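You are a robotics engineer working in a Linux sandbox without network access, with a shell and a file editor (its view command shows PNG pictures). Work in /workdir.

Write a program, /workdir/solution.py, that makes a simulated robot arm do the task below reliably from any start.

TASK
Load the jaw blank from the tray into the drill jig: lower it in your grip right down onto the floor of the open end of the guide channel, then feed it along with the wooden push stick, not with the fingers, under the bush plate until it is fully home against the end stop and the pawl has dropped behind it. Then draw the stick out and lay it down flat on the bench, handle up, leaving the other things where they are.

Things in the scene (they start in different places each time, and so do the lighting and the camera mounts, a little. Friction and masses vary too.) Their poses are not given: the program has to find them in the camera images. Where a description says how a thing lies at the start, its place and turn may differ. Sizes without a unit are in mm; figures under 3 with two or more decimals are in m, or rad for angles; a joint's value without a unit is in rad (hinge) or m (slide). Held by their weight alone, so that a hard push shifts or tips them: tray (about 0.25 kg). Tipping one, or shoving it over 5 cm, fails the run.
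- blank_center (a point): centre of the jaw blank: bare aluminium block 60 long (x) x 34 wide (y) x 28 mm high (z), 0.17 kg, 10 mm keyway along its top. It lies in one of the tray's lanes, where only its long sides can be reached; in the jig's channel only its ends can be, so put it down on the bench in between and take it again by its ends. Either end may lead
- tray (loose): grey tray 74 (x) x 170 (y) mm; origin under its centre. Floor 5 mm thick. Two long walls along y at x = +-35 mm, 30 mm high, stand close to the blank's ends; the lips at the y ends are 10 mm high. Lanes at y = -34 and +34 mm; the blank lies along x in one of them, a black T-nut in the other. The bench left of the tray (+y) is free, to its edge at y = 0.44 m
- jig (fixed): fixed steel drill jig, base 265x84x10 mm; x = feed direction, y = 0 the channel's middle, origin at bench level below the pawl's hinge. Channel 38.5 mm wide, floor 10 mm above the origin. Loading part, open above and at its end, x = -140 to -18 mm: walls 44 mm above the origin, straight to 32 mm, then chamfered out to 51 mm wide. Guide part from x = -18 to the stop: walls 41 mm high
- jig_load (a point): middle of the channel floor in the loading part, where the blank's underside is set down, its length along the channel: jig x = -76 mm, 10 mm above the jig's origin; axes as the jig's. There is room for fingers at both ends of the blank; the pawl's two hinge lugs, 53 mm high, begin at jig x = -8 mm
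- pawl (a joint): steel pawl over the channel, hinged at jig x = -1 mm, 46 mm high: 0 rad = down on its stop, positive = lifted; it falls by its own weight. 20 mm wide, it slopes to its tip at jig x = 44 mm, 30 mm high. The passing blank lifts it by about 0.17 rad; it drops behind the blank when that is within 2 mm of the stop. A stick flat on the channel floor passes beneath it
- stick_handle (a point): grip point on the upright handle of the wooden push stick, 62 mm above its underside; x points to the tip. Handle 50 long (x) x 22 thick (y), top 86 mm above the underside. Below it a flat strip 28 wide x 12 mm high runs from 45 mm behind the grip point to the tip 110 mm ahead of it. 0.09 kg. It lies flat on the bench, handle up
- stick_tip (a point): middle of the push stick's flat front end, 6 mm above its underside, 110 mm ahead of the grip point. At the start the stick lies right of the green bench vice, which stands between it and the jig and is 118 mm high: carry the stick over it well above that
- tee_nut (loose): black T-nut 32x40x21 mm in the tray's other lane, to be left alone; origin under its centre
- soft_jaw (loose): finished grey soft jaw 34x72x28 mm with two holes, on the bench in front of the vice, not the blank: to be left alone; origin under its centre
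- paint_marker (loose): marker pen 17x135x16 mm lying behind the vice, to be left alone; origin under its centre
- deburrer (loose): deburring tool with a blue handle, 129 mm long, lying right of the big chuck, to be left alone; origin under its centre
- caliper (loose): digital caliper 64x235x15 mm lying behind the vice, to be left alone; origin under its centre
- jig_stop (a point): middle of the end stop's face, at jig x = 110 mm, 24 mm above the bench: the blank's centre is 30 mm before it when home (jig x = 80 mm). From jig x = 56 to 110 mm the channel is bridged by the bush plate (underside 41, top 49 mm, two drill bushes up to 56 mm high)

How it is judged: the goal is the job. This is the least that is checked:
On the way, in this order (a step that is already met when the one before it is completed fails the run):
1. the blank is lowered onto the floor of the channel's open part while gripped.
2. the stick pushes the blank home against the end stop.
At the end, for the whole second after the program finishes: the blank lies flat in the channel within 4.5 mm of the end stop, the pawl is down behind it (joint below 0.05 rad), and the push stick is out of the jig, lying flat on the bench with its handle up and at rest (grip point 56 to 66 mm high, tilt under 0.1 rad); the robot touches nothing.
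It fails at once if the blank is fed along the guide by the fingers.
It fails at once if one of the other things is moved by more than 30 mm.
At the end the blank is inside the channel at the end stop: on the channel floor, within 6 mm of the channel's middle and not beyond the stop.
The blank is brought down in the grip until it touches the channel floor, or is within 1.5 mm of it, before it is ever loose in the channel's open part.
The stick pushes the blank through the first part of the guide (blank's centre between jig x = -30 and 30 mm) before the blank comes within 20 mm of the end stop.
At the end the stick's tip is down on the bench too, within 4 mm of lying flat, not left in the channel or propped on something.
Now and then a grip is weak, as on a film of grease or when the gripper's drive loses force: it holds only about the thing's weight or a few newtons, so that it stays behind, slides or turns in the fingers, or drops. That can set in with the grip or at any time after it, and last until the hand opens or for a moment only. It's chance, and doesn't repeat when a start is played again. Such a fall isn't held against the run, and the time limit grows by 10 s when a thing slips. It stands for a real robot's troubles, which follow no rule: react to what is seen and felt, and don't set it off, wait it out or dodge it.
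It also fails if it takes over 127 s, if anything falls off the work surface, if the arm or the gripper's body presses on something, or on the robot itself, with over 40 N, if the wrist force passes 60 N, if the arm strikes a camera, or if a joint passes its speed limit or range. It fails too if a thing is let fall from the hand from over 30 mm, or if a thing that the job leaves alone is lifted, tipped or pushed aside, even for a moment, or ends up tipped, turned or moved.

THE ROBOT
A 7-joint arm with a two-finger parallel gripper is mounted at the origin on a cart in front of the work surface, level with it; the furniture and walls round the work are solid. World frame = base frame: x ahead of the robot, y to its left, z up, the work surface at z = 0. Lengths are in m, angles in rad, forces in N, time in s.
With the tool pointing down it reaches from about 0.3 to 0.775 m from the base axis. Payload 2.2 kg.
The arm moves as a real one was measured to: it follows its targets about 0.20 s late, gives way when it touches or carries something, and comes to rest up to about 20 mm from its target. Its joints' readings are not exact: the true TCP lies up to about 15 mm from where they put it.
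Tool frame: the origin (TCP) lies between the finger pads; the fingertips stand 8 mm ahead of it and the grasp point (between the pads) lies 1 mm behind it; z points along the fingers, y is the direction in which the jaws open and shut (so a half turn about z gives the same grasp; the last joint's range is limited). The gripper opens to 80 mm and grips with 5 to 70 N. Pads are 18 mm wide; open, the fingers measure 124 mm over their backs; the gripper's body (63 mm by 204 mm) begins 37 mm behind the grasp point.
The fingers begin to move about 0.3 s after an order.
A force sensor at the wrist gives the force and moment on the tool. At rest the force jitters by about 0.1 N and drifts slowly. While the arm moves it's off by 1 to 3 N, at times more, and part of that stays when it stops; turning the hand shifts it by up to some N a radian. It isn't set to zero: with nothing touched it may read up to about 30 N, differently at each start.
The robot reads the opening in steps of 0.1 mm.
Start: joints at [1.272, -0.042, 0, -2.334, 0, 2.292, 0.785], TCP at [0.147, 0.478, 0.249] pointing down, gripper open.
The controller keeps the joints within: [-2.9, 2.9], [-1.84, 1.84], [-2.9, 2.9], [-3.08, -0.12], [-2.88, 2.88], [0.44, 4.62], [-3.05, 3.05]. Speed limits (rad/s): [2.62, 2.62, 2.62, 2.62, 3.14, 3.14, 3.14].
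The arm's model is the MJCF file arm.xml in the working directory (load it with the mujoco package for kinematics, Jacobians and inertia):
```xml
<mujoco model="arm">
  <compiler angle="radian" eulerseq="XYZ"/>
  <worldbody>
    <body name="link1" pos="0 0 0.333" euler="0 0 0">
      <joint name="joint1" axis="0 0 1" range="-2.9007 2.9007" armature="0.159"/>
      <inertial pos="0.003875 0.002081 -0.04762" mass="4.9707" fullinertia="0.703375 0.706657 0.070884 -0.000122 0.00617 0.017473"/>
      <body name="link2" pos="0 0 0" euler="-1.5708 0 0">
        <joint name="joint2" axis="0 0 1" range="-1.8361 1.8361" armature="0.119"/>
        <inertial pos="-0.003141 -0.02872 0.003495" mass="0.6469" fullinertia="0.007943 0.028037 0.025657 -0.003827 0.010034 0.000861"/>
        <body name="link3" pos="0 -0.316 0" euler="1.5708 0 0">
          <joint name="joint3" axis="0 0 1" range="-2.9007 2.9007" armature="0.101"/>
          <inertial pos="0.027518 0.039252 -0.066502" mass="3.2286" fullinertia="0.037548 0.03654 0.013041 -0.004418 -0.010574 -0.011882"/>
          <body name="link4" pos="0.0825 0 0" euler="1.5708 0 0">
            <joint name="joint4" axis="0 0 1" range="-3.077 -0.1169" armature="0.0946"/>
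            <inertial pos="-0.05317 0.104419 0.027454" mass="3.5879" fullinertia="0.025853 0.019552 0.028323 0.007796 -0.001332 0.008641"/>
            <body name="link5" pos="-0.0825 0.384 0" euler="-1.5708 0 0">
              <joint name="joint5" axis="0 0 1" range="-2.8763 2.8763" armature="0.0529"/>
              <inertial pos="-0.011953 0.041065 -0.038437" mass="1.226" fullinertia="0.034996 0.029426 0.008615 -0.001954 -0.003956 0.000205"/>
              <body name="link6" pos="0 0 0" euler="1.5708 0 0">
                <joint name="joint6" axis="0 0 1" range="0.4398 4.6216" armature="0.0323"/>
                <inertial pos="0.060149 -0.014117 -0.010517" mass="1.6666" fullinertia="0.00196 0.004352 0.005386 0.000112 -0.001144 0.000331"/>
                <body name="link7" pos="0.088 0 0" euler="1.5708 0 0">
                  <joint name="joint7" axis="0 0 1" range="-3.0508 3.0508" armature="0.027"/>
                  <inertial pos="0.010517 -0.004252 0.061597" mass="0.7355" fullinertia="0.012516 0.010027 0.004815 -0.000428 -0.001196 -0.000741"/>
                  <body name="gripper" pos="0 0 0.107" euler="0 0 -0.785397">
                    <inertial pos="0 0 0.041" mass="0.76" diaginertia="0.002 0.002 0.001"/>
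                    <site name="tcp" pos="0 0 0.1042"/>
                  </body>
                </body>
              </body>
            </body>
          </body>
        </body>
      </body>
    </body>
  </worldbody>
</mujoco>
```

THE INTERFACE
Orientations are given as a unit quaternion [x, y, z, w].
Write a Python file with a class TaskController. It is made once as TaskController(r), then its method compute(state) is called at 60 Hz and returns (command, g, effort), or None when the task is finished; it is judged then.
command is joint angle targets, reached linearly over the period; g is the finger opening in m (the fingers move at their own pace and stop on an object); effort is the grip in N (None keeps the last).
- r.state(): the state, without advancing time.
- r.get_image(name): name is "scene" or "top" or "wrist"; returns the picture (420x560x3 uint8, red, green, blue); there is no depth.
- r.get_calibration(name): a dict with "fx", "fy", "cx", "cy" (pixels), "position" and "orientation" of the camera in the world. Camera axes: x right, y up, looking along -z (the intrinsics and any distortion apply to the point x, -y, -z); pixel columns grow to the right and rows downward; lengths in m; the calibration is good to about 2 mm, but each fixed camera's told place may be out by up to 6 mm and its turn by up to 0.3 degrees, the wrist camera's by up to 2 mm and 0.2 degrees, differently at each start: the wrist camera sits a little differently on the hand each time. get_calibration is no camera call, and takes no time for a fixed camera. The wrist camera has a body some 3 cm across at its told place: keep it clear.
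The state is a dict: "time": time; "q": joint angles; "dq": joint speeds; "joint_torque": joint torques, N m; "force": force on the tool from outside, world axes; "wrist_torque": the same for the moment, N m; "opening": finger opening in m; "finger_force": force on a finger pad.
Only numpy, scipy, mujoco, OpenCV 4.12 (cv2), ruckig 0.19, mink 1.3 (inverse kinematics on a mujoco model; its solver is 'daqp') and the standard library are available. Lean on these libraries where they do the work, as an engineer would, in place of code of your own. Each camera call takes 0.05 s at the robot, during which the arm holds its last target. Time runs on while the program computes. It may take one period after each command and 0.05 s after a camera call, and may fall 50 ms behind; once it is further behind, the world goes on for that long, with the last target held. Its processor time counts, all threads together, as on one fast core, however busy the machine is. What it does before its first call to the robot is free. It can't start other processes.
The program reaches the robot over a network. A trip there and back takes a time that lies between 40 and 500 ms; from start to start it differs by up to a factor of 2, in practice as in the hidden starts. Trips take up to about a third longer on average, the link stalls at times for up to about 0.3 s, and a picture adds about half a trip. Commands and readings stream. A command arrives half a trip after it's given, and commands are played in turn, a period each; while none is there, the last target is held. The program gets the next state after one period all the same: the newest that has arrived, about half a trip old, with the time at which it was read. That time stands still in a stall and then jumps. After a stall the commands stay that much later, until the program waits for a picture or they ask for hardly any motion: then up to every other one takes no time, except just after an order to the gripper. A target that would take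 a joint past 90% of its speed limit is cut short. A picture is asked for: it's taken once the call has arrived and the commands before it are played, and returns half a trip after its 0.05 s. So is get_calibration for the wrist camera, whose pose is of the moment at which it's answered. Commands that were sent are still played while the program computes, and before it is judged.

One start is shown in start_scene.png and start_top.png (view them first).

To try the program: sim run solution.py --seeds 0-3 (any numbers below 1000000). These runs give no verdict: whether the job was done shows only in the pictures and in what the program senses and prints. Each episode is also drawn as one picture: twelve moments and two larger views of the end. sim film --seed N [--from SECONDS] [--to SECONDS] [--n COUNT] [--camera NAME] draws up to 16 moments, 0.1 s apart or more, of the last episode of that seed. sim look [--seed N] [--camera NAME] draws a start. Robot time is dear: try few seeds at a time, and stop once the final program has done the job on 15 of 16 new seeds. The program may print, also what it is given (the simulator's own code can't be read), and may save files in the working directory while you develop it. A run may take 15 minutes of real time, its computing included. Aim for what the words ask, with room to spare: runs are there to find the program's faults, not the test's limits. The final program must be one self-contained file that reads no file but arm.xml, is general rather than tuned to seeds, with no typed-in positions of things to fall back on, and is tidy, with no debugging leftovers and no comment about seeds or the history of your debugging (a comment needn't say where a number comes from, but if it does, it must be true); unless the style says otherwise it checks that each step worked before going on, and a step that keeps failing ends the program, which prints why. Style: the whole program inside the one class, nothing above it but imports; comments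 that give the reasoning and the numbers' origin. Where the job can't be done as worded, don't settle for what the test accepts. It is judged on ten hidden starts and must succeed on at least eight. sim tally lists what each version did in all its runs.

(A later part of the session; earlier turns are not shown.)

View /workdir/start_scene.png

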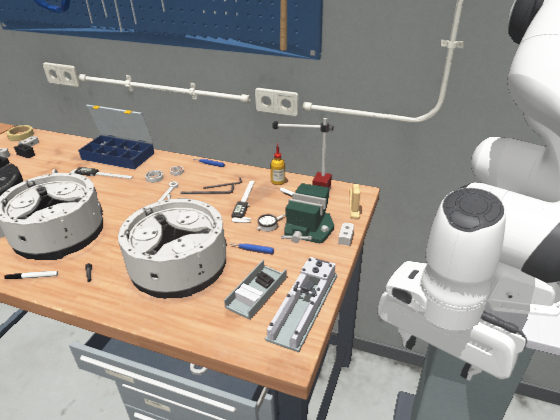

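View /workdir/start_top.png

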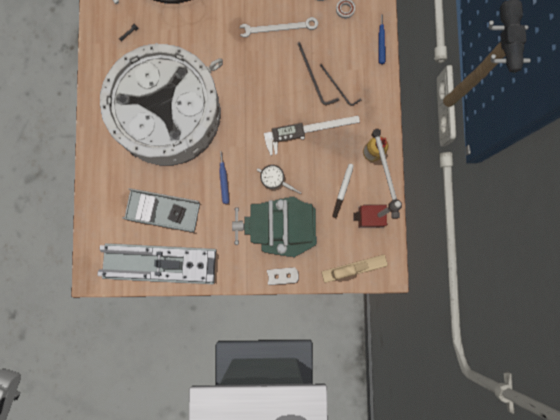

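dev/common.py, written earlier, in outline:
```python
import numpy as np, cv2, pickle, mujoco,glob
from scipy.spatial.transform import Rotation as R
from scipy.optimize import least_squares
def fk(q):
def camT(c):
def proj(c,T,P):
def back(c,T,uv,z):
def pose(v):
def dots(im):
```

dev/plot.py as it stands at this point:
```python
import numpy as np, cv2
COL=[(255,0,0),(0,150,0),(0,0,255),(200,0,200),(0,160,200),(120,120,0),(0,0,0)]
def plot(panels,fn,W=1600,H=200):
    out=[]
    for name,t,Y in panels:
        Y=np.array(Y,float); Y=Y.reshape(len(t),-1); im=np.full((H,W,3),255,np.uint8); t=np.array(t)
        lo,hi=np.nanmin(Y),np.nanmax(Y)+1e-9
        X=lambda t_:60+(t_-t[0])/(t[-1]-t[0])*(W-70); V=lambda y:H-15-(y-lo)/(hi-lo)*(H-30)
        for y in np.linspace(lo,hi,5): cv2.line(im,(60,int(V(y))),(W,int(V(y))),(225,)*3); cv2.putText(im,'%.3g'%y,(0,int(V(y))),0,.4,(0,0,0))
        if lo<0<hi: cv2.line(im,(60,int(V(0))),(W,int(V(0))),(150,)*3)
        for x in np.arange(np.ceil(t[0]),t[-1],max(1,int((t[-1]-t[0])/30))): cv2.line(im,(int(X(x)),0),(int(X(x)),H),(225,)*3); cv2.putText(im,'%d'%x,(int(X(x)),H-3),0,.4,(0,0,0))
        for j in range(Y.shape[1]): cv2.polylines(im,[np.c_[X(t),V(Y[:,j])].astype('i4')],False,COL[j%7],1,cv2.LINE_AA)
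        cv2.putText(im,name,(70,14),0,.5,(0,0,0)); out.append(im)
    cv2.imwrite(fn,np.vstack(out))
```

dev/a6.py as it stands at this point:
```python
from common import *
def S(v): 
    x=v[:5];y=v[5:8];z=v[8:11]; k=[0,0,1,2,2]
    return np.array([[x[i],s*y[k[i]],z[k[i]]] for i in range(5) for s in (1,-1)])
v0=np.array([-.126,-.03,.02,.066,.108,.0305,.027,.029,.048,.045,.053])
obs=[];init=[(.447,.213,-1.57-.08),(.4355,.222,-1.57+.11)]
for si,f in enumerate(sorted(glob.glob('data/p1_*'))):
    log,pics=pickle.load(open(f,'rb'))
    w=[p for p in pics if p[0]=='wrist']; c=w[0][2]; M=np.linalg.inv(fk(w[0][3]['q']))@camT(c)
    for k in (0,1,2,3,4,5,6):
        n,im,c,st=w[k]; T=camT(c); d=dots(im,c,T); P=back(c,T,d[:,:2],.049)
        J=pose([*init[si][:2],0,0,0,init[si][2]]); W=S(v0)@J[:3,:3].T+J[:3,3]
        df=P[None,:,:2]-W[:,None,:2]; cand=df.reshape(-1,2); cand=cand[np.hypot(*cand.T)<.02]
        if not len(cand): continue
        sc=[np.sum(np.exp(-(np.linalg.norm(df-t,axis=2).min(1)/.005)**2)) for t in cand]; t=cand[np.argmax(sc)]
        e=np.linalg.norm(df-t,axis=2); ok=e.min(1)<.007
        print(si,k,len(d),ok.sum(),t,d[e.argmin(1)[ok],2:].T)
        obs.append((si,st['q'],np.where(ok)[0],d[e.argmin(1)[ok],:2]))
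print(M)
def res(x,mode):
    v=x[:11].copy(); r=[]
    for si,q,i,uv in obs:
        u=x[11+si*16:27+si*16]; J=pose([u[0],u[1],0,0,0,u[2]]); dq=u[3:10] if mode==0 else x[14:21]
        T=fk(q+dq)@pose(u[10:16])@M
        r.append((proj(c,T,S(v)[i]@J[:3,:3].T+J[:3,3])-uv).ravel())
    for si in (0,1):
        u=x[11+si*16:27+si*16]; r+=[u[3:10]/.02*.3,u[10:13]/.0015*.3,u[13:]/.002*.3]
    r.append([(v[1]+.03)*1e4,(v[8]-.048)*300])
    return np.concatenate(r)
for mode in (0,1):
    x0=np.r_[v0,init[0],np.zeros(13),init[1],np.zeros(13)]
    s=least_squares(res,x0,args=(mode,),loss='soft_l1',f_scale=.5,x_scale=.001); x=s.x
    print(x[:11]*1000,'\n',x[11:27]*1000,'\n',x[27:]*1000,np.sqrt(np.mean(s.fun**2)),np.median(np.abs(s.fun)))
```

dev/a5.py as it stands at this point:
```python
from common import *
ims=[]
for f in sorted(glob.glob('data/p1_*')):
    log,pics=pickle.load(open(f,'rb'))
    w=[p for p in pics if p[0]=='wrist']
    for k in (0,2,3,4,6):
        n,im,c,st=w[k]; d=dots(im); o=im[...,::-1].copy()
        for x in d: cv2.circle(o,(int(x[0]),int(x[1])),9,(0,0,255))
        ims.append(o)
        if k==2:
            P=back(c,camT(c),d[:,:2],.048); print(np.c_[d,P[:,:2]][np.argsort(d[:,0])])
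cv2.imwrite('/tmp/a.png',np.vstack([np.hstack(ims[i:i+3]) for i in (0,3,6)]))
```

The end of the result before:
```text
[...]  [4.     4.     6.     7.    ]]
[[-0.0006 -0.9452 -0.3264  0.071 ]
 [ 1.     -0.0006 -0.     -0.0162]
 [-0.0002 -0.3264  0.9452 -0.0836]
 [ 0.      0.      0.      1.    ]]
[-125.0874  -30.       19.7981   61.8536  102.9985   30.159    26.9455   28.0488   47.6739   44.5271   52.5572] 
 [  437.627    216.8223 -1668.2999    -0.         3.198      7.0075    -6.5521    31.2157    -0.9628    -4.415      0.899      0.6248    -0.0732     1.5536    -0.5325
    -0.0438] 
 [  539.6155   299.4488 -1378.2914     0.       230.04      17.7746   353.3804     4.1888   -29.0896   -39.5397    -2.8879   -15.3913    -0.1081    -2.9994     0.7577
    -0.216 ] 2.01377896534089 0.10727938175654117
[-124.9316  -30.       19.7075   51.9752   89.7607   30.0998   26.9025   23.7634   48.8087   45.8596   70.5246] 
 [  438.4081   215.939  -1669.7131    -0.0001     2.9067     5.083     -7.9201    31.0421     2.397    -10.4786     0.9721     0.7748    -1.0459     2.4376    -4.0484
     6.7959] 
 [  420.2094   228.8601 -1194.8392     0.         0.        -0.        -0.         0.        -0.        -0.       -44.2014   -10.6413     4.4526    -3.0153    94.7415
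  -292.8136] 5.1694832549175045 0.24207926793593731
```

```bash
cd /workdir; sed -i 's/init=\[(.447,.213,-1.57-.08),(.4355,.222,-1.57+.11)\]/init=[(.4446,.213,-1.668),(.444,.203,-1.57+.11)]/; s/v0=np.array(.*/v0=np.array([-.125,-.03,.02,.062,.103,.030,.027,.028,.048,.045,.053])/; s/<.02\]/<.03]/' dev/a6.py; python dev/a6.py | grep -v '^ \[[0-9]*\. '
```

```text
0 0 12 10 [-0.0002 -0.0051] [[0.8613 0.9753 0.8788 0.7731 0.7622 0.75   0.9138 0.8111 0.9729 0.9032]
0 1 4 3 [-0.0025 -0.0017] [[0.8266 0.8264 0.8427]
0 2 17 10 [-0.0002 -0.0007] [[ 0.8702  0.8061  0.7972  0.8438  0.8524  0.879   0.9816  0.8494  1.0025  0.9622]
0 3 6 6 [-0.0003  0.002 ] [[0.9502 0.8928 0.9648 0.9569 0.7771 0.9106]
0 4 7 6 [0.0013 0.001 ] [[0.9431 0.8973 0.8979 0.91   0.985  0.8894]
0 5 2 2 [ 0.0056 -0.0033] [[1.0407 0.9323]
0 6 17 8 [ 0.0027 -0.0043] [[0.9262 0.8533 0.854  0.6914 0.8262 0.8157 0.781  0.889 ]
1 0 12 9 [ 0.0023 -0.0071] [[0.8596 0.7934 0.7862 0.7831 0.8542 0.9033 0.9156 0.9679 0.952 ]
1 1 3 2 [-0.0002 -0.0034] [[0.9273 0.8713]
1 2 11 8 [ 0.0031 -0.0027] [[0.9446 0.8427 0.9404 0.9498 0.9316 0.8553 1.0039 0.9724]
1 3 5 5 [ 0.0031 -0.0002] [[0.9562 0.9019 0.9942 0.9854 0.9007]
1 4 7 4 [ 0.0018 -0.0049] [[0.9828 0.9474 0.9442 0.9132]
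1 5 2 2 [ 0.006  -0.0066] [[0.9783 0.9547]
1 6 11 7 [ 0.0042 -0.0072] [[0.9869 0.8237 0.8529 0.8781 0.899  1.0297 0.818 ]
[[-0.0006 -0.9452 -0.3264  0.071 ]
 [ 1.     -0.0006 -0.     -0.0162]
 [-0.0002 -0.3264  0.9452 -0.0836]
 [ 0.      0.      0.      1.    ]]
[-125.0197  -30.       20.0221   62.0753  103.1174   30.2009   26.9948   28.0092   47.7727   44.6823   52.7   ] 
 [  437.8683   216.6022 -1669.2125    -0.0001     4.0381     6.3693    -5.837     30.9352    -1.2943    -3.9415     0.9471     0.6151    -0.4702     1.4756    -0.5857
    -0.0392] 
 [  439.8335   203.0015 -1463.8147    -0.         4.7089     6.3559    -5.4928    30.8353    -0.9651    -1.6609     0.1752     2.1922    -0.1873    -0.8237     0.038
    -0.0164] 0.11764786741676947 0.04912961056309939
[-125.0179  -30.       20.022    62.0749  103.1148   30.2006   26.9936   28.0092   47.7832   44.6944   52.7123] 
 [  437.9024   216.6421 -1669.1799    -0.0001     4.2987     6.4117    -5.7047    30.9172    -1.1391    -2.8577     0.9578     0.6241    -0.56       1.5598    -0.6912
    -1.0531] 
 [  439.7675   203.0125 -1463.731     -0.         0.         0.        -0.        -0.         0.         0.         0.1615     2.1774    -0.0693    -0.9662     0.1471
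     1.0205] 0.11416260949396717 0.04709795089137003
```

```bash
cd /workdir; cat > dev/p2.py <<'E'
import numpy as np, cv2, pickle, time, mujoco
from scipy.spatial.transform import Rotation as R
class TaskController:
    def __init__(s,r):
        s.m=mujoco.MjModel.from_xml_path('arm.xml'); s.d=mujoco.MjData(s.m)
        s.r=r; s.st=r.state(); s.q=np.array([1.272,-0.042,0,-2.334,0,2.292,0.785]); s.g=.08
        s.log=[]; s.pics=[]; s.gen=s.run(); s.x=np.r_[s.fk(s.q)[0],1.272,0,0,0]
    def fk(s,q):
        s.d.qpos[:]=q; mujoco.mj_kinematics(s.m,s.d); mujoco.mj_comPos(s.m,s.d)
        return s.d.site_xpos[0].copy(), s.d.site_xmat[0].reshape(3,3).copy()
    def ik(s,x,q):
        Rd=R.from_euler('zyx',x[3:6]).as_matrix()@np.diag([1,-1,-1.]); q=q.copy(); q[2]=x[6]
        for i in range(4):
            pp,RR=s.fk(q); J=np.zeros((6,7)); mujoco.mj_jacSite(s.m,s.d,J[:3],J[3:],0)
            e=np.r_[x[:3]-pp,R.from_matrix(Rd@RR.T).as_rotvec()]
            idx=[0,1,3,4,5,6]; q[idx]+=np.linalg.solve(J[:,idx],e)
        return q
    def move(s,x,T,w=.7):
        x=np.array(x); n=int(T*60); x0=s.x
        for i in range(1,n+1):
            t=i/n; a=t**3*(10-15*t+6*t*t)
            s.x=x0+a*(x-x0); s.q=s.ik(s.x,s.q); yield
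        for i in range(int(w*60)): yield
    def pic(s,n='wrist'):
        im=s.r.get_image(n); s.pics.append((n,im,s.c if n=='wrist' else s.r.get_calibration(n),s.r.state()))
    def run(s):
        s.c=s.r.get_calibration('wrist'); s.pic(); s.pic('top')
        # x y z yaw tilt_y tilt_x q3
        for x in [(.42,.24,.2,1.57,0,0,0),(.44,.2,.14,1.57,0,0,.4),(.42,.22,.18,3.0,0,0,-.3),(.42,.25,.18,0,0,0,0),(.40,.24,.12,0,0,0,-.4),(.42,.22,.2,-1.2,0,0,.3),
                  (.56,.22,.2,0,0,0,0),(.6,.36,.2,.8,.2,0,0),(.62,.3,.2,.4,.3,0,.3),(.42,.40,.16,1.57,0,-.3,0),(.42,.36,.12,1.57,0,0,0),(.33,.25,.2,0,-.5,0,0),
                  (.42,.10,.25,1.57,0,.45,0),(.40,-.05,.3,1.57,0,.75,-.2),(.40,-.15,.22,1.57,0,.6,0),(.42,.15,.3,1.57,0,.2,.3)]:
            yield from s.move(x,2.2); s.pic()
        pickle.dump((s.log,s.pics),open('/workdir/data/p2_%d.pkl'%(time.time()%100000),'wb'))
    def compute(s,st):
        s.st=st
        try: next(s.gen)
        except StopIteration: return None
        s.log.append((st,s.q.copy(),s.g))
        return s.q,s.g,20
E
python - <<'E'
import sys; sys.path.insert(0,'dev')
import numpy as np, p2, pickle
class Rr:
    def state(s): return {}
    def get_image(s,n): return None
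    def get_calibration(s,n): return None
pickle.dump=lambda *a:None
c=p2.TaskController(Rr()); Q=[]
while True:
    o=c.compute({})
    if o is None: break
    Q.append(o[0])
Q=np.array(Q); print(Q.min(0),Q.max(0),np.abs(np.diff(Q,axis=0)).max(0)*60)
E
rm -f data/p2_*; for s in $(seq 10 33); do sim look --seed $s --camera top >/dev/null; done; ls pics | wc -l
```

```text
[-0.55607016 -0.34648917 -0.4        -2.89202764 -1.04583041  1.71594335
 -1.73905125] [ 1.27199912  0.77515928  0.4        -1.23651062  0.65622267  2.93494799
  2.45963968] [0.67379412 0.48907026 0.59649961 0.64090383 2.60579579 0.84047805
 3.70566086]
35
```

```bash
cd /workdir; sed -i 's/yield from s.move(x,2.2)/yield from s.move(x,max(2.2,1.2*abs(x[3]-s.x[3])))/; s/(.40,-.15,.22,1.57,0,.6,0)/(.39,-.11,.22,1.57,0,.6,0)/' dev/p2.py; sim run dev/p2.py --seeds 3; python -c "
import cv2,numpy as np
ims=[cv2.imread(f'pics/look_{i}.png') for i in range(9,33)]
c=[i[130:330,50:450] for i in ims]
cv2.imwrite('/tmp/a.png',np.vstack([np.hstack(c[i:i+4]) for i in range(0,24,4)]))
"
```

View /tmp/a.png

```text
seed 3: ran (59.17 s, 0.07 s of it while the program computed)
  peaks (forces smoothed over 0.04 s; joint_speed as a share of its limit): {'wrist_N': 1.02, 'joint_speed': 0.68}
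seed 3 drawn, picture: /workdir/pics/film_4_3.png
1 run
```

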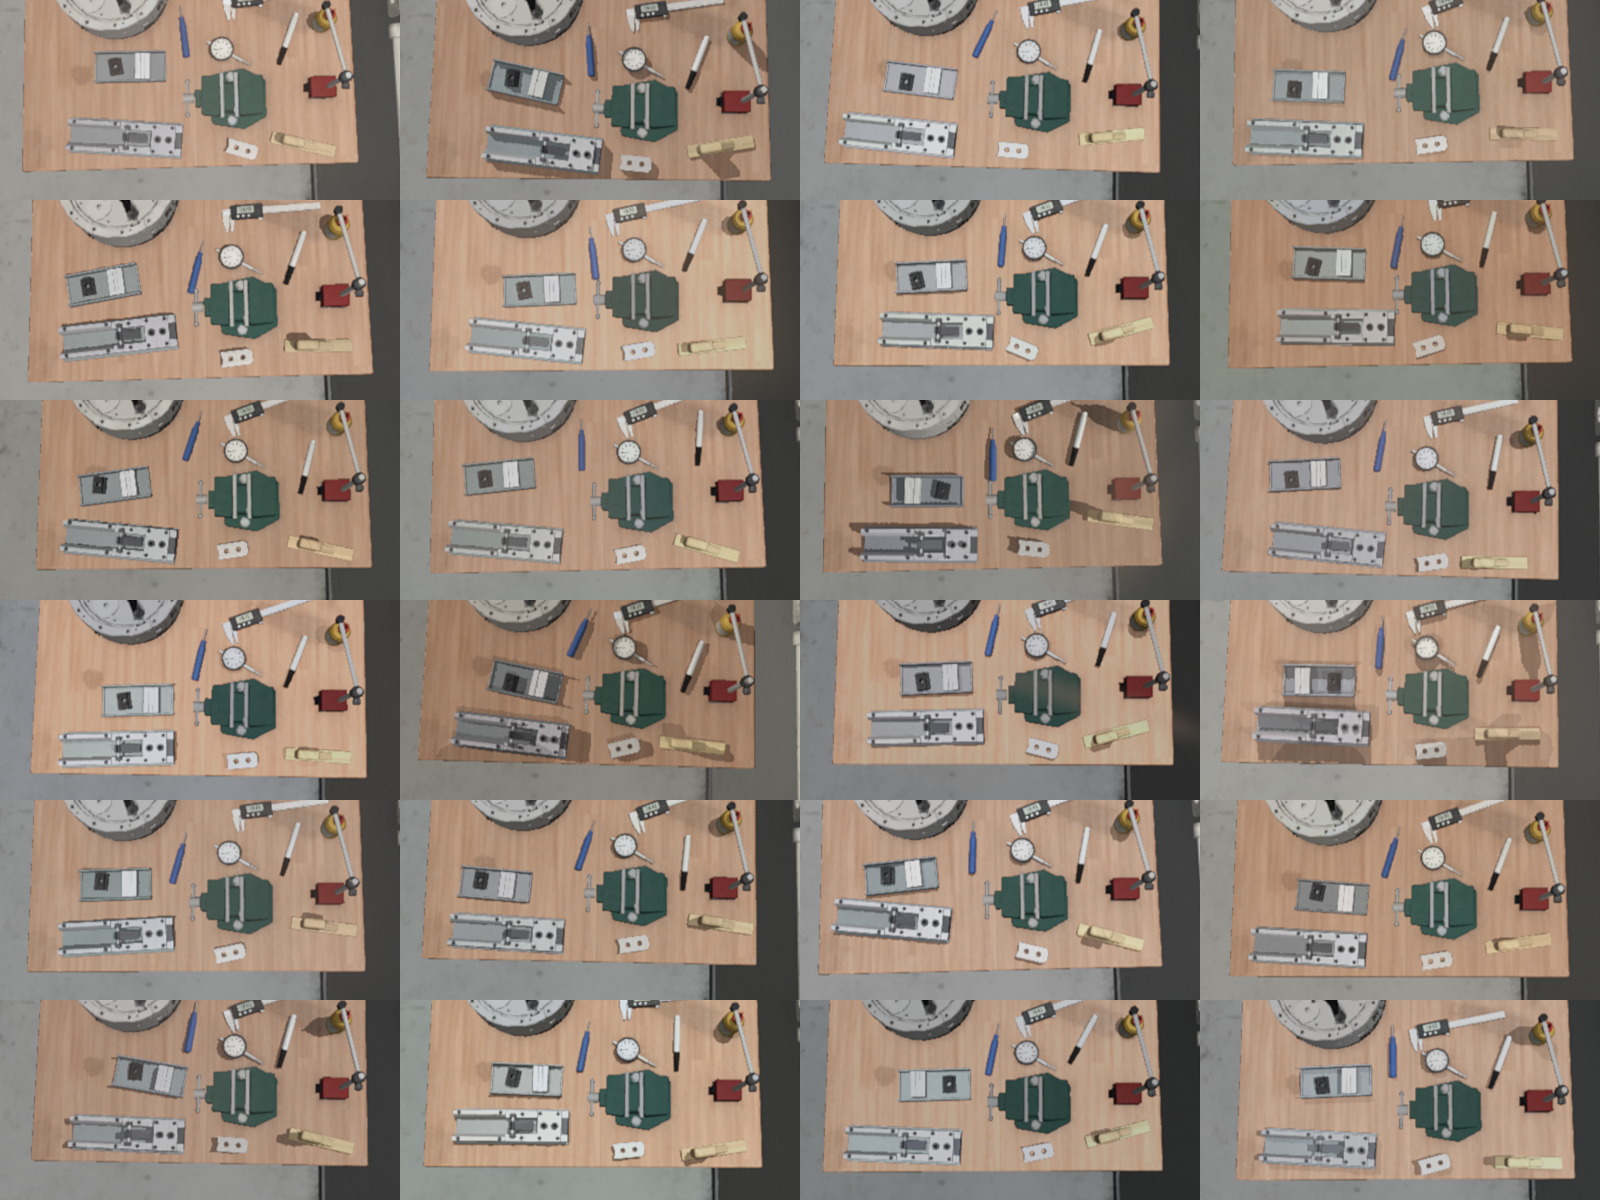

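```bash
cd /workdir; cat > dev/a7.py <<'E'
from common import *
def S(v): 
    x=v[:5];y=v[5:8];z=v[8:11]; k=[0,0,1,2,2]
    return np.array([[x[i],s*y[k[i]],z[k[i]]] for i in range(5) for s in (1,-1)])
v0=np.array([-.125,-.03,.02,.062,.103,.0302,.027,.028,.0477,.0447,.0527])
off0=np.array([0,.0043,.0064,-.0057,.031,-.001,0])
obs=[];init=[]
for si,f in enumerate(sorted(glob.glob('data/p1_*'))+glob.glob('data/p2_*')):
    log,pics=pickle.load(open(f,'rb'))
    w=[p for p in pics if p[0]=='wrist']; c=w[0][2]; M=np.linalg.inv(fk(w[0][3]['q']))@camT(c)
    w=w[:7] if si<2 else w[1:]
    ds=[]
    for n,im,_,st in w:
        T=fk(st['q']+off0)@M; d=dots(im,c,T); ds.append((d,back(c,T,d[:,:2],.049)) if len(d) else None)
    P=ds[2 if si<2 else 0][1]; best=(0,)
    for yaw in np.arange(-1.8,-1.3,.01):
        W=S(v0)@R.from_euler('z',yaw).as_matrix().T; df=P[None,:,:2]-W[:,None,:2]
        for t in df.reshape(-1,2):
            sc=np.sum(np.exp(-(np.linalg.norm(df-t,axis=2).min(1)/.004)**2))
            if sc>best[0]: best=(sc,*t,yaw)
    init.append(best[1:]); print(best)
    J=pose([*init[si][:2],0,0,0,init[si][2]]); W=S(v0)@J[:3,:3].T+J[:3,3]
    for (n,im,_,st),dd in zip(w,ds):
        if dd is None: continue
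        d=dd[0]; uv=proj(c,fk(st['q']+off0)@M,W); e=np.linalg.norm(uv[:,None]-d[None,:,:2],axis=2); ok=e.min(1)<10
        if ok.sum(): obs.append((si,st['q'],np.where(ok)[0],d[e.argmin(1)[ok],:2],st['joint_torque']))
def res(x,flex,per=False):
    v=x[:11].copy(); r=[]
    for si,q,i,uv,tau in obs:
        u=x[25+si*9:34+si*9]; J=pose([u[0],u[1],0,0,0,u[2]]); D.qpos[:]=q; mujoco.mj_forward(m,D); dq=x[11:18]-flex*x[18:25]*D.qfrc_bias/30
        T=fk(q+dq)@pose(u[3:9])@M
        r.append((proj(c,T,S(v)[i]@J[:3,:3].T+J[:3,3])-uv).ravel())
    if per: return [np.sqrt(np.mean(a**2)) for a in r],[len(a)//2 for a in r]
    for si in range(3):
        u=x[25+si*9:34+si*9]; r+=[u[3:6]/.0015*.15,u[6:]/.002*.15]
    r.append(x[11:25]/.03*.15); r.append([(v[1]+.03)*1e4,x[17]*1e3])
    return np.concatenate(r)
for flex in (0,1):
    x0=np.r_[v0,off0,np.zeros(7),np.concatenate([np.r_[i,np.zeros(6)] for i in init])]
    s=least_squares(res,x0,args=(flex,),loss='soft_l1',f_scale=.3,x_scale=.001); x=s.x
    print(x[:11]*1000,'\n',x[11:18]*1000,x[18:25]*1000,'\n',x[25:].reshape(3,9)*1000,np.sqrt(np.mean(s.fun**2)),np.median(np.abs(s.fun)))
    print(np.array(res(x,flex,True)))
E
python dev/a7.py
cat > dev/a8.py <<'E'
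from common import *
from scipy.signal import savgol_filter
from plot import plot
import sys
rows=[]
for f in glob.glob('data/p[12]_*'):
  log,pics=pickle.load(open(f,'rb'))
  t=np.array([l[0]['time'] for l in log]); q=np.array([l[0]['q'] for l in log]); tau=np.array([l[0]['joint_torque'] for l in log])
  dq=np.array([l[0]['dq'] for l in log]); ddq=savgol_filter(dq,11,2,deriv=1,delta=1/60,axis=0); tau=savgol_filter(tau,9,1,axis=0)
  for i in range(10,len(q)-10):
    if abs(t[i+8]-t[i-8]-16/60)>.02: continue
    D.qpos[:]=q[i];D.qvel[:]=dq[i]; mujoco.mj_forward(m,D); J=np.zeros((6,7)); mujoco.mj_jacBody(m,D,J[:3],J[3:],8)
    r=np.zeros(7); mujoco.mj_mulM(m,D,r,ddq[i]); rows.append((q[i],dq[i],ddq[i],tau[i]-D.qfrc_bias-r,D.qfrc_bias.copy(),J[2].copy(),r))
q,dq,ddq,fr,G,Jz,Ma=map(np.array,zip(*rows))
for j in range(7):
    s=np.abs(dq[:,j])>.01; sg=np.sign(dq[s,j]); v=dq[s,j]
    F={'sg':sg,'1':np.ones_like(sg),'v':v,'G':G[s,j],'sgG':sg*np.abs(G[s,j]),'Jz':Jz[s,j],'Ma':Ma[s,j],'tanh':np.tanh(v/.1),'q':q[s,j]}
    for ks in (['sg','1','v'],['sg','1','v','G','sgG'],['sg','1','v','Jz'],['sg','1','v','G','sgG','Jz','Ma','tanh','q']):
        A=np.stack([F[k] for k in ks],1); x=np.linalg.lstsq(A,fr[s,j],rcond=1e-4)[0]; print(j,s.sum(),{k:round(float(a),3) for k,a in zip(ks,x)},round(np.std(A@x-fr[s,j]),3))
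E
python dev/a8.py
```

```text
(np.float64(8.497907933260073), np.float64(0.43676138570736495), np.float64(0.21618122895390945), np.float64(-1.68))
(np.float64(8.430936897952819), np.float64(0.43954402463731496), np.float64(0.20481952844361564), np.float64(-1.4699999999999998))
(np.float64(7.1849783307368655), np.float64(0.44685180323864726), np.float64(0.20965067416158417), np.float64(-1.5499999999999998))
[-125.0306  -30.       20.0223   62.0843  103.084    30.2216   26.9882   28.051    48.9277   45.797    53.7555] 
 [ 0.0008  3.0499  6.276  -6.0817 30.4954 -0.5717 -0.0316] [ 0. -0. -0. -0.  0. -0.  0.] 
 [[  438.2426   216.6669 -1669.5033     1.0122     0.674     -1.1688     1.9761    -1.0987    -3.1543]
 [  440.0869   203.0372 -1464.2239     0.2175     2.2468    -0.6972    -0.3818    -0.1696    -0.8609]
 [  447.6658   209.2767 -1551.9371    -0.7507     0.7111    -0.2457    -1.593      0.8073    -2.7655]] 0.3140452151428976 0.08228458469147881
[[ 0.1002  0.2288  0.0833  0.2797  0.0853  0.1218  0.0902  0.1465  0.138   0.0688  0.0734  0.0984  0.1191  0.084   0.1811  0.15    0.238   0.313   0.2278  0.6186
   0.1987  0.216   0.2109  1.605   0.1471  0.2727  0.1999  0.1803  0.0876  0.2183]
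 [10.      4.     10.      6.      6.      2.     10.      9.      3.     10.      5.      4.      2.     10.     10.      8.      8.      9.      8.      9.
   8.      7.      8.      5.      2.     10.      9.     10.      6.     10.    ]]
[-125.0004  -30.       19.9929   62.0068  103.0182   30.2137   26.978    28.0442   48.3813   45.3303   53.3336] 
 [ 0.0004  1.494   6.5458 -6.7861 30.7511  1.3112 -0.0354] [-0.      1.4119  2.4982  1.3422 20.9824 21.9376 -0.2261] 
 [[  437.5506   216.3835 -1668.8354     0.9707     0.671     -1.1002     1.9212    -0.7253    -3.6588]
 [  439.427    202.7734 -1463.3464     0.1859     2.2282    -0.6038    -0.5557     0.1568    -1.5414]
 [  446.9819   209.0201 -1551.7156    -0.681      0.7762    -0.157     -1.2044     0.066     -2.4894]] 0.29874780767718134 0.06861588788268591
[[ 0.0692  0.2442  0.0853  0.2581  0.0784  0.0495  0.0901  0.1312  0.0478  0.0622  0.0488  0.0673  0.0488  0.0805  0.1596  0.1345  0.2036  0.3198  0.2456  0.61
   0.1738  0.1612  0.1295  1.5782  0.143   0.171   0.1923  0.1326  0.1003  0.1568]
 [10.      4.     10.      6.      6.      2.     10.      9.      3.     10.      5.      4.      2.     10.     10.      8.      8.      9.      8.      9.
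   8.      7.      8.      5.      2.     10.      9.     10.      6.     10.    ]]
0 2984 {'sg': 0.841, '1': 0.254, 'v': 0.335} 0.121
0 2984 {'sg': 0.836, '1': 0.247, 'v': 0.249, 'G': -0.234, 'sgG': 0.386} 0.114
0 2984 {'sg': 0.841, '1': 0.254, 'v': 0.335, 'Jz': 0.0} 0.121
0 2984 {'sg': 0.831, '1': 0.165, 'v': 0.331, 'G': -0.22, 'sgG': 0.514, 'Jz': -0.0, 'Ma': 0.025, 'tanh': -0.033, 'q': 0.193} 0.09
1 3030 {'sg': 0.995, '1': -1.913, 'v': 0.387} 0.239
1 3030 {'sg': 0.732, '1': -1.103, 'v': 0.331, 'G': 0.027, 'sgG': 0.009} 0.119
1 3030 {'sg': 1.014, '1': -0.494, 'v': 0.35, 'Jz': 2.791} 0.122
1 3030 {'sg': 0.676, '1': 0.003, 'v': 0.389, 'G': -0.05, 'sgG': 0.012, 'Jz': 6.61, 'Ma': 0.01, 'tanh': -0.04, 'q': -0.439} 0.081
2 1268 {'sg': 0.782, '1': 0.229, 'v': -0.243} 0.249
2 1268 {'sg': 0.789, '1': 0.18, 'v': -0.131, 'G': 0.134, 'sgG': -0.023} 0.167
2 1268 {'sg': 0.765, '1': 0.194, 'v': -0.125, 'Jz': 7.308} 0.172
2 1268 {'sg': 0.869, '1': 0.167, 'v': 0.07, 'G': 0.262, 'sgG': -0.032, 'Jz': -7.721, 'Ma': -0.087, 'tanh': -0.143, 'q': 0.244} 0.156
3 2812 {'sg': 0.797, '1': 1.319, 'v': 0.212} 0.161
3 2812 {'sg': 0.434, '1': -0.138, 'v': 0.104, 'G': 0.076, 'sgG': 0.019} 0.092
3 2812 {'sg': 0.791, '1': -0.472, 'v': 0.136, 'Jz': 4.577} 0.072
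3 2812 {'sg': 0.511, '1': -0.727, 'v': 0.104, 'G': -0.093, 'sgG': 0.015, 'Jz': 9.351, 'Ma': 0.055, 'tanh': -0.007, 'q': -0.063} 0.046
4 965 {'sg': 0.793, '1': 0.068, 'v': 0.125} 0.098
4 965 {'sg': 0.889, '1': -0.028, 'v': 0.135, 'G': 0.173, 'sgG': -0.178} 0.089
4 965 {'sg': 0.812, '1': 0.025, 'v': 0.114, 'Jz': 7.881} 0.07
4 965 {'sg': 0.846, '1': -0.059, 'v': 0.137, 'G': 0.191, 'sgG': -0.05, 'Jz': 4.159, 'Ma': -0.067, 'tanh': -0.023, 'q': 0.169} 0.047
5 2371 {'sg': 0.598, '1': 0.359, 'v': 0.061} 0.134
5 2371 {'sg': 0.637, '1': -0.42, 'v': 0.001, 'G': 0.365, 'sgG': -0.008} 0.051
5 2371 {'sg': 0.618, '1': -0.224, 'v': 0.016, 'Jz': 7.42} 0.038
5 2371 {'sg': 0.634, '1': -0.078, 'v': 0.074, 'G': -0.41, 'sgG': -0.005, 'Jz': 14.682, 'Ma': -0.102, 'tanh': -0.021, 'q': 0.067} 0.027
6 3160 {'sg': 0.376, '1': 0.005, 'v': 0.012} 0.035
6 3160 {'sg': 0.381, '1': 0.002, 'v': 0.017, 'G': -0.303, 'sgG': -1.95} 0.033
6 3160 {'sg': 0.376, '1': 0.005, 'v': 0.012, 'Jz': -0.0} 0.035
6 3160 {'sg': 0.365, '1': 0.002, 'v': 0.01, 'G': -0.263, 'sgG': -1.948, 'Jz': -0.0, 'Ma': 0.474, 'tanh': 0.023, 'q': 0.002} 0.029
```

```bash
cd /workdir; cat >> dev/common.py <<'E'
OFF=np.array([0,3.05,6.28,-6.08,30.5,-.57,0])*1e-3
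E
cat > dev/a9.py <<'E'
from common import *
log,pics=pickle.load(open(glob.glob('data/p2_*')[0],'rb'))
w=[p for p in pics if p[0]=='wrist'][1:]
ims=[]
for k in (2,5,6,8,11,12,13,14,15):
    o=w[k][1][...,::-1].copy(); cv2.putText(o,str(k),(5,20),0,.7,(0,0,255),2); ims.append(o)
cv2.imwrite('/tmp/a.png',np.vstack([np.hstack(ims[i:i+3]) for i in (0,3,6)]))
E
python dev/a9.py
```

View /tmp/a.png

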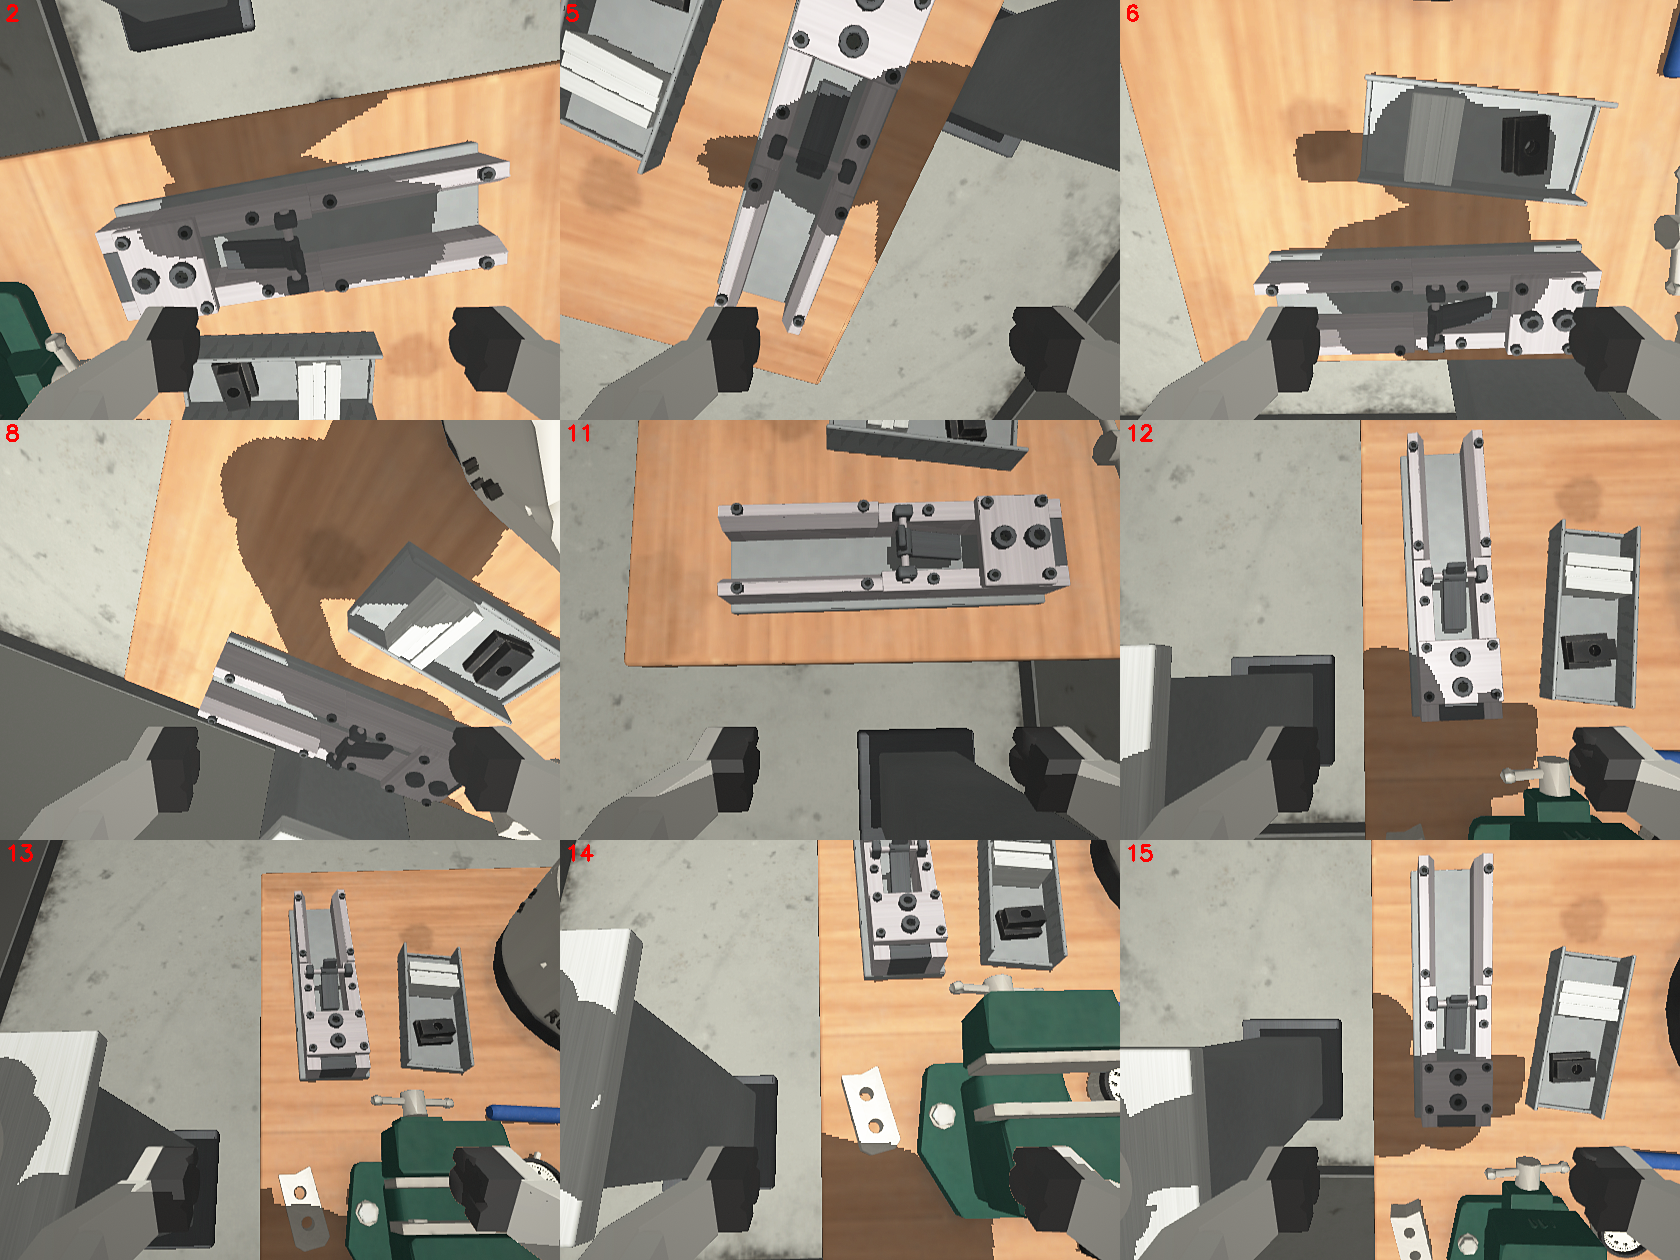

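```bash
cd /workdir; cat > dev/a10.py <<'E'
from common import *
log,pics=pickle.load(open(glob.glob('data/p2_*')[0],'rb'))
w=[p for p in pics if p[0]=='wrist']; c=w[0][2]; M=np.linalg.inv(fk(w[0][3]['q']))@camT(c); w=w[1:]
V={k:(c,fk(w[k][3]['q']+OFF)@M) for k in range(16)}
log,p1=pickle.load(open(sorted(glob.glob('data/p1_*'))[0],'rb')); w1=[p for p in p1 if p[0]=='wrist']
V.update({'a%d'%k:(c,fk(w1[k][3]['q']+OFF)@M) for k in range(9)})
V['top']=(p1[0][2],camT(p1[0][2]));V['scene']=(p1[1][2],camT(p1[1][2]))
def tri(n,o):
    s=least_squares(lambda P:np.concatenate([proj(*V[k],P)-uv for k,uv in o.items()]),[.5,0,.05]); print(n,s.x,np.abs(s.fun).max())
tri('ball',{12:(388,357),13:(377,260),14:(396,148),15:(372,334)})
tri('jaw front',{13:(385,281),14:(430,152),15:(372,370)})
tri('jaw plate2',{13:(393,387),14:(432,265),'a7':(435,48)})
z=lambda im,f:cv2.resize(im[...,::-1],None,fx=f,fy=f,interpolation=cv2.INTER_CUBIC)
cv2.imwrite('/tmp/a.png',np.vstack([np.hstack([z(p1[0][1][110:310,230:430],4),z(p1[1][1][80:280,220:420],4)]),np.hstack([z(w1[7][1][0:200,340:540],4),z(w1[8][1][0:200,360:560],4)])]))
pickle.dump(V,open('/tmp/V.pkl','wb'))
E
python dev/a10.py
```

View /tmp/a.png

```text
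ball [0.4805 0.0429 0.0594] 1.2794603767224544
jaw front [0.4829 0.0207 0.09  ] 13.360453056033464
jaw plate2 [ 0.4623 -0.0665  0.1271] 4.269624456390829
```

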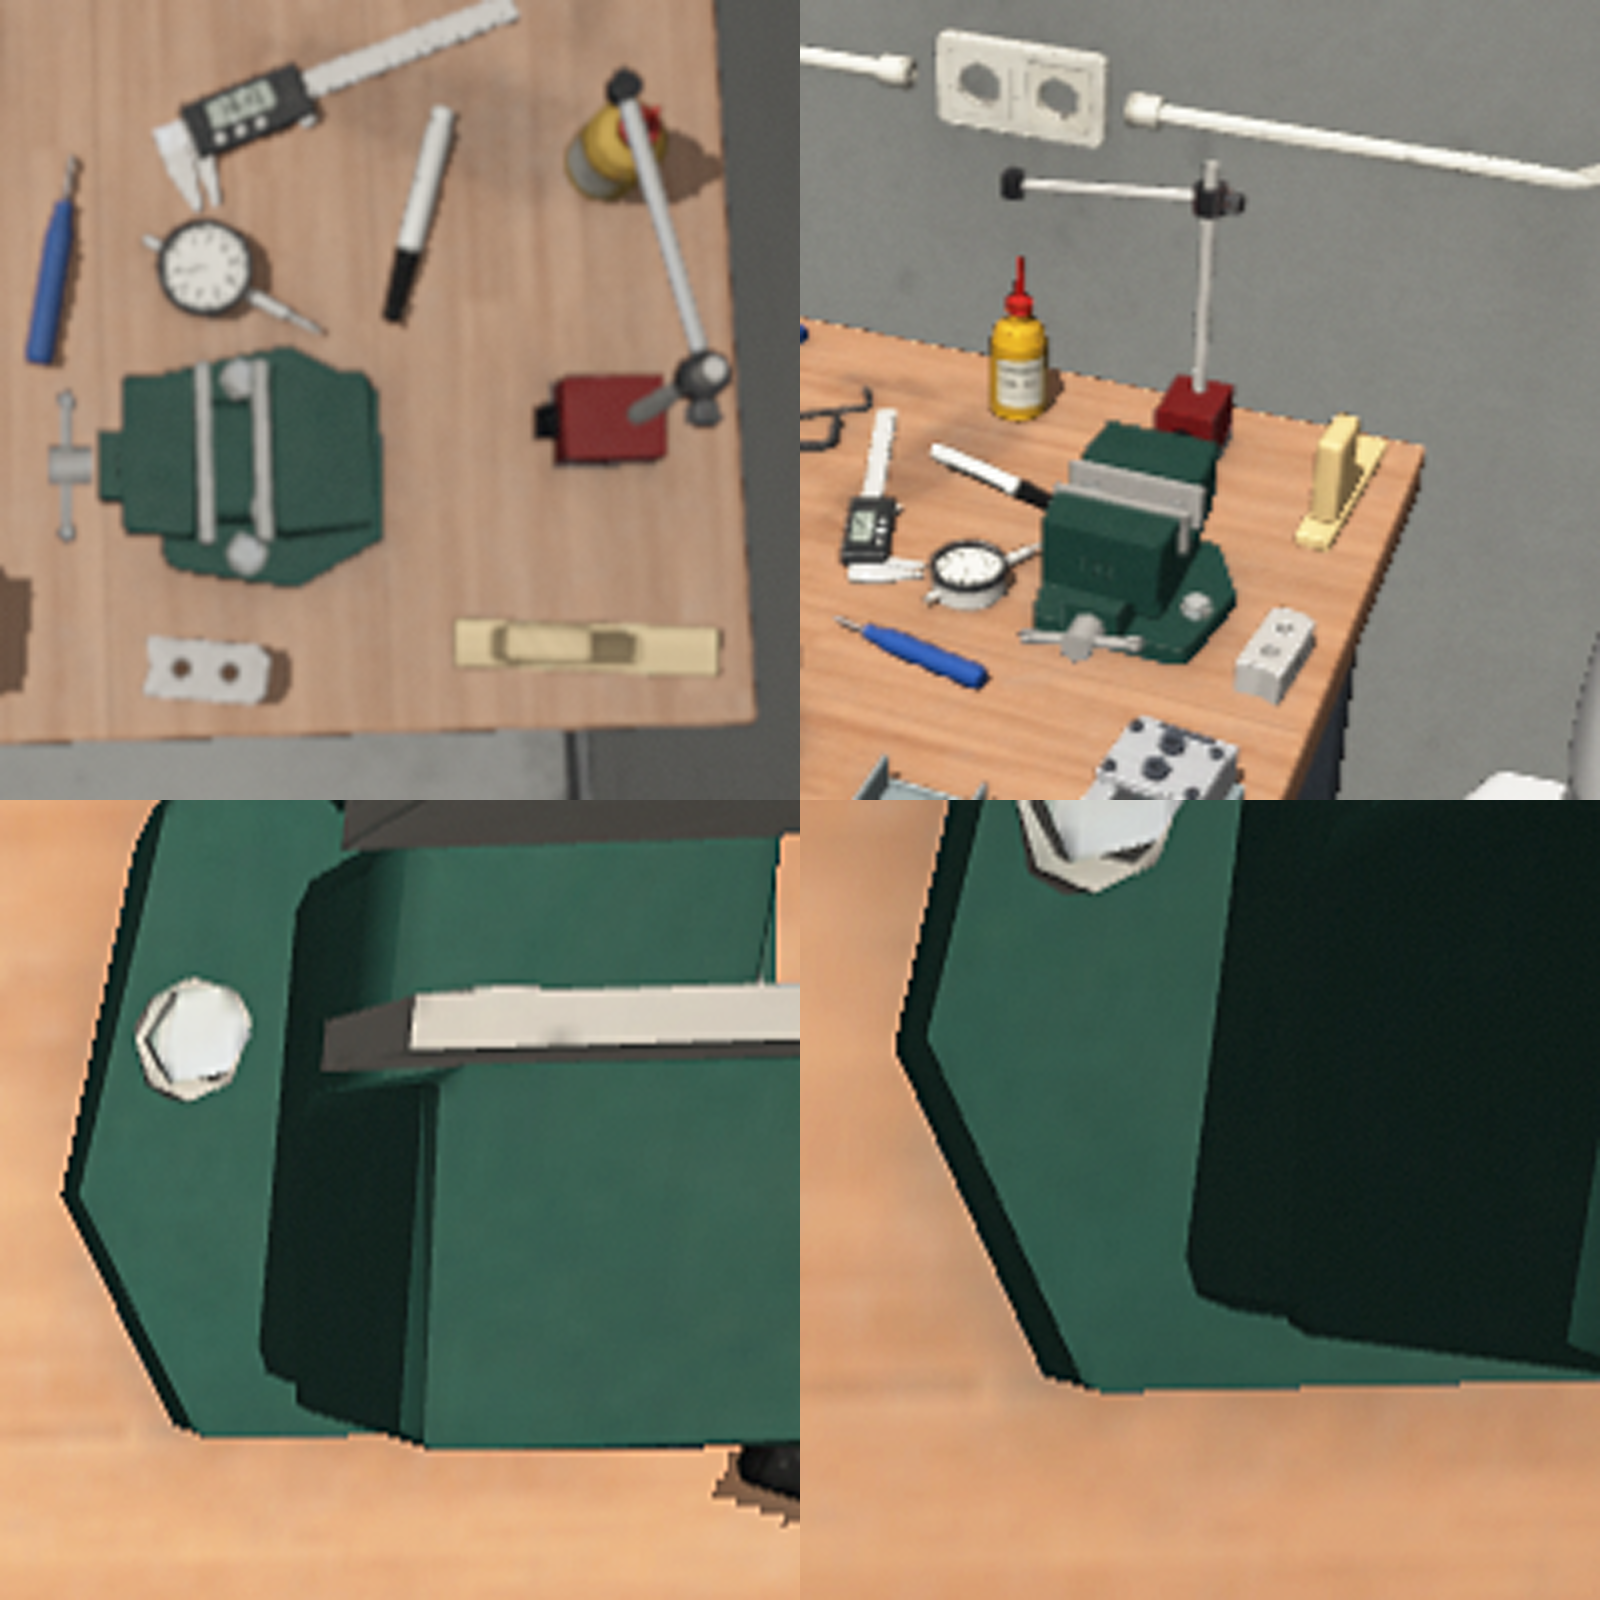

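```bash
cd /workdir; cat > dev/a11.py <<'E'
from common import *
V=pickle.load(open('/tmp/V.pkl','rb'))
def tri(n,o):
    s=least_squares(lambda P:np.concatenate([proj(*V[k],P)-uv for k,uv in o.items()]),[.5,0,.05]); print(n,s.x,np.abs(s.fun).max())
t=lambda x,y:(230+x/4-.4,110+y/4-.4); s=lambda x,y:(220+(x-800)/4-.4,80+y/4-.4)
tri('ball',{'top':t(67,535),'scene':s(1135,643)})
tri('ball',{'top':t(67,535),'scene':s(1135,643),12:(388,357),13:(377,260),14:(396,148),15:(372,334),'a0':(531,284)})
tri('nut top',{'top':t(100,500),'scene':s(1120,610)})
tri('jaw front',{'top':t(125,532),'scene':s(1163,533)})
tri('plate',{'top':t(265,538),'scene':s(1203,490),'a7':(340+413/4,(1020-800)/4),14:(434,270)})
tri('rear',{'top':t(372,520),'scene':s(1213,447),'a7':(340+428/4,(1445-800)/4)})
tri('post top',{'top':t(713,368),'scene':s(1211,162)})
tri('knob',{'top':t(703,422),'scene':s(1243,203)})
tri('post base',{'top':t(638,412),'scene':s(1199,390)})
tri('pawl tip',{11:(401,140),12:(343,209),2:(224,240),15:(346,208)})
tri('pawl knob',{11:(342,119),12:(336,147),'a2':(350,170),15:(337,158)})
E
python dev/a11.py
```

```text
ball [0.4834 0.0453 0.0479] 0.9342004793147112
ball [0.4804 0.0428 0.0603] 3.928110711878304
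nut top [0.5022 0.0252 0.0562] 1.131322114453667
jaw front [0.4791 0.0097 0.1176] 1.3288189201887803
plate [ 0.4757 -0.0675  0.1044] 1.5345055725923658
rear [ 0.4866 -0.1312  0.1016] 1.9601444311410887
post top [ 0.545  -0.2888  0.2432] 0.9536069015314865
knob [ 0.5203 -0.2891  0.2136] 1.663007206203531
post base [ 0.5461 -0.2907  0.0379] 1.186083916743371
pawl tip [0.4524 0.1593 0.0084] 10.055738444702968
pawl knob [0.4428 0.2182 0.0623] 9.450459502895114
```

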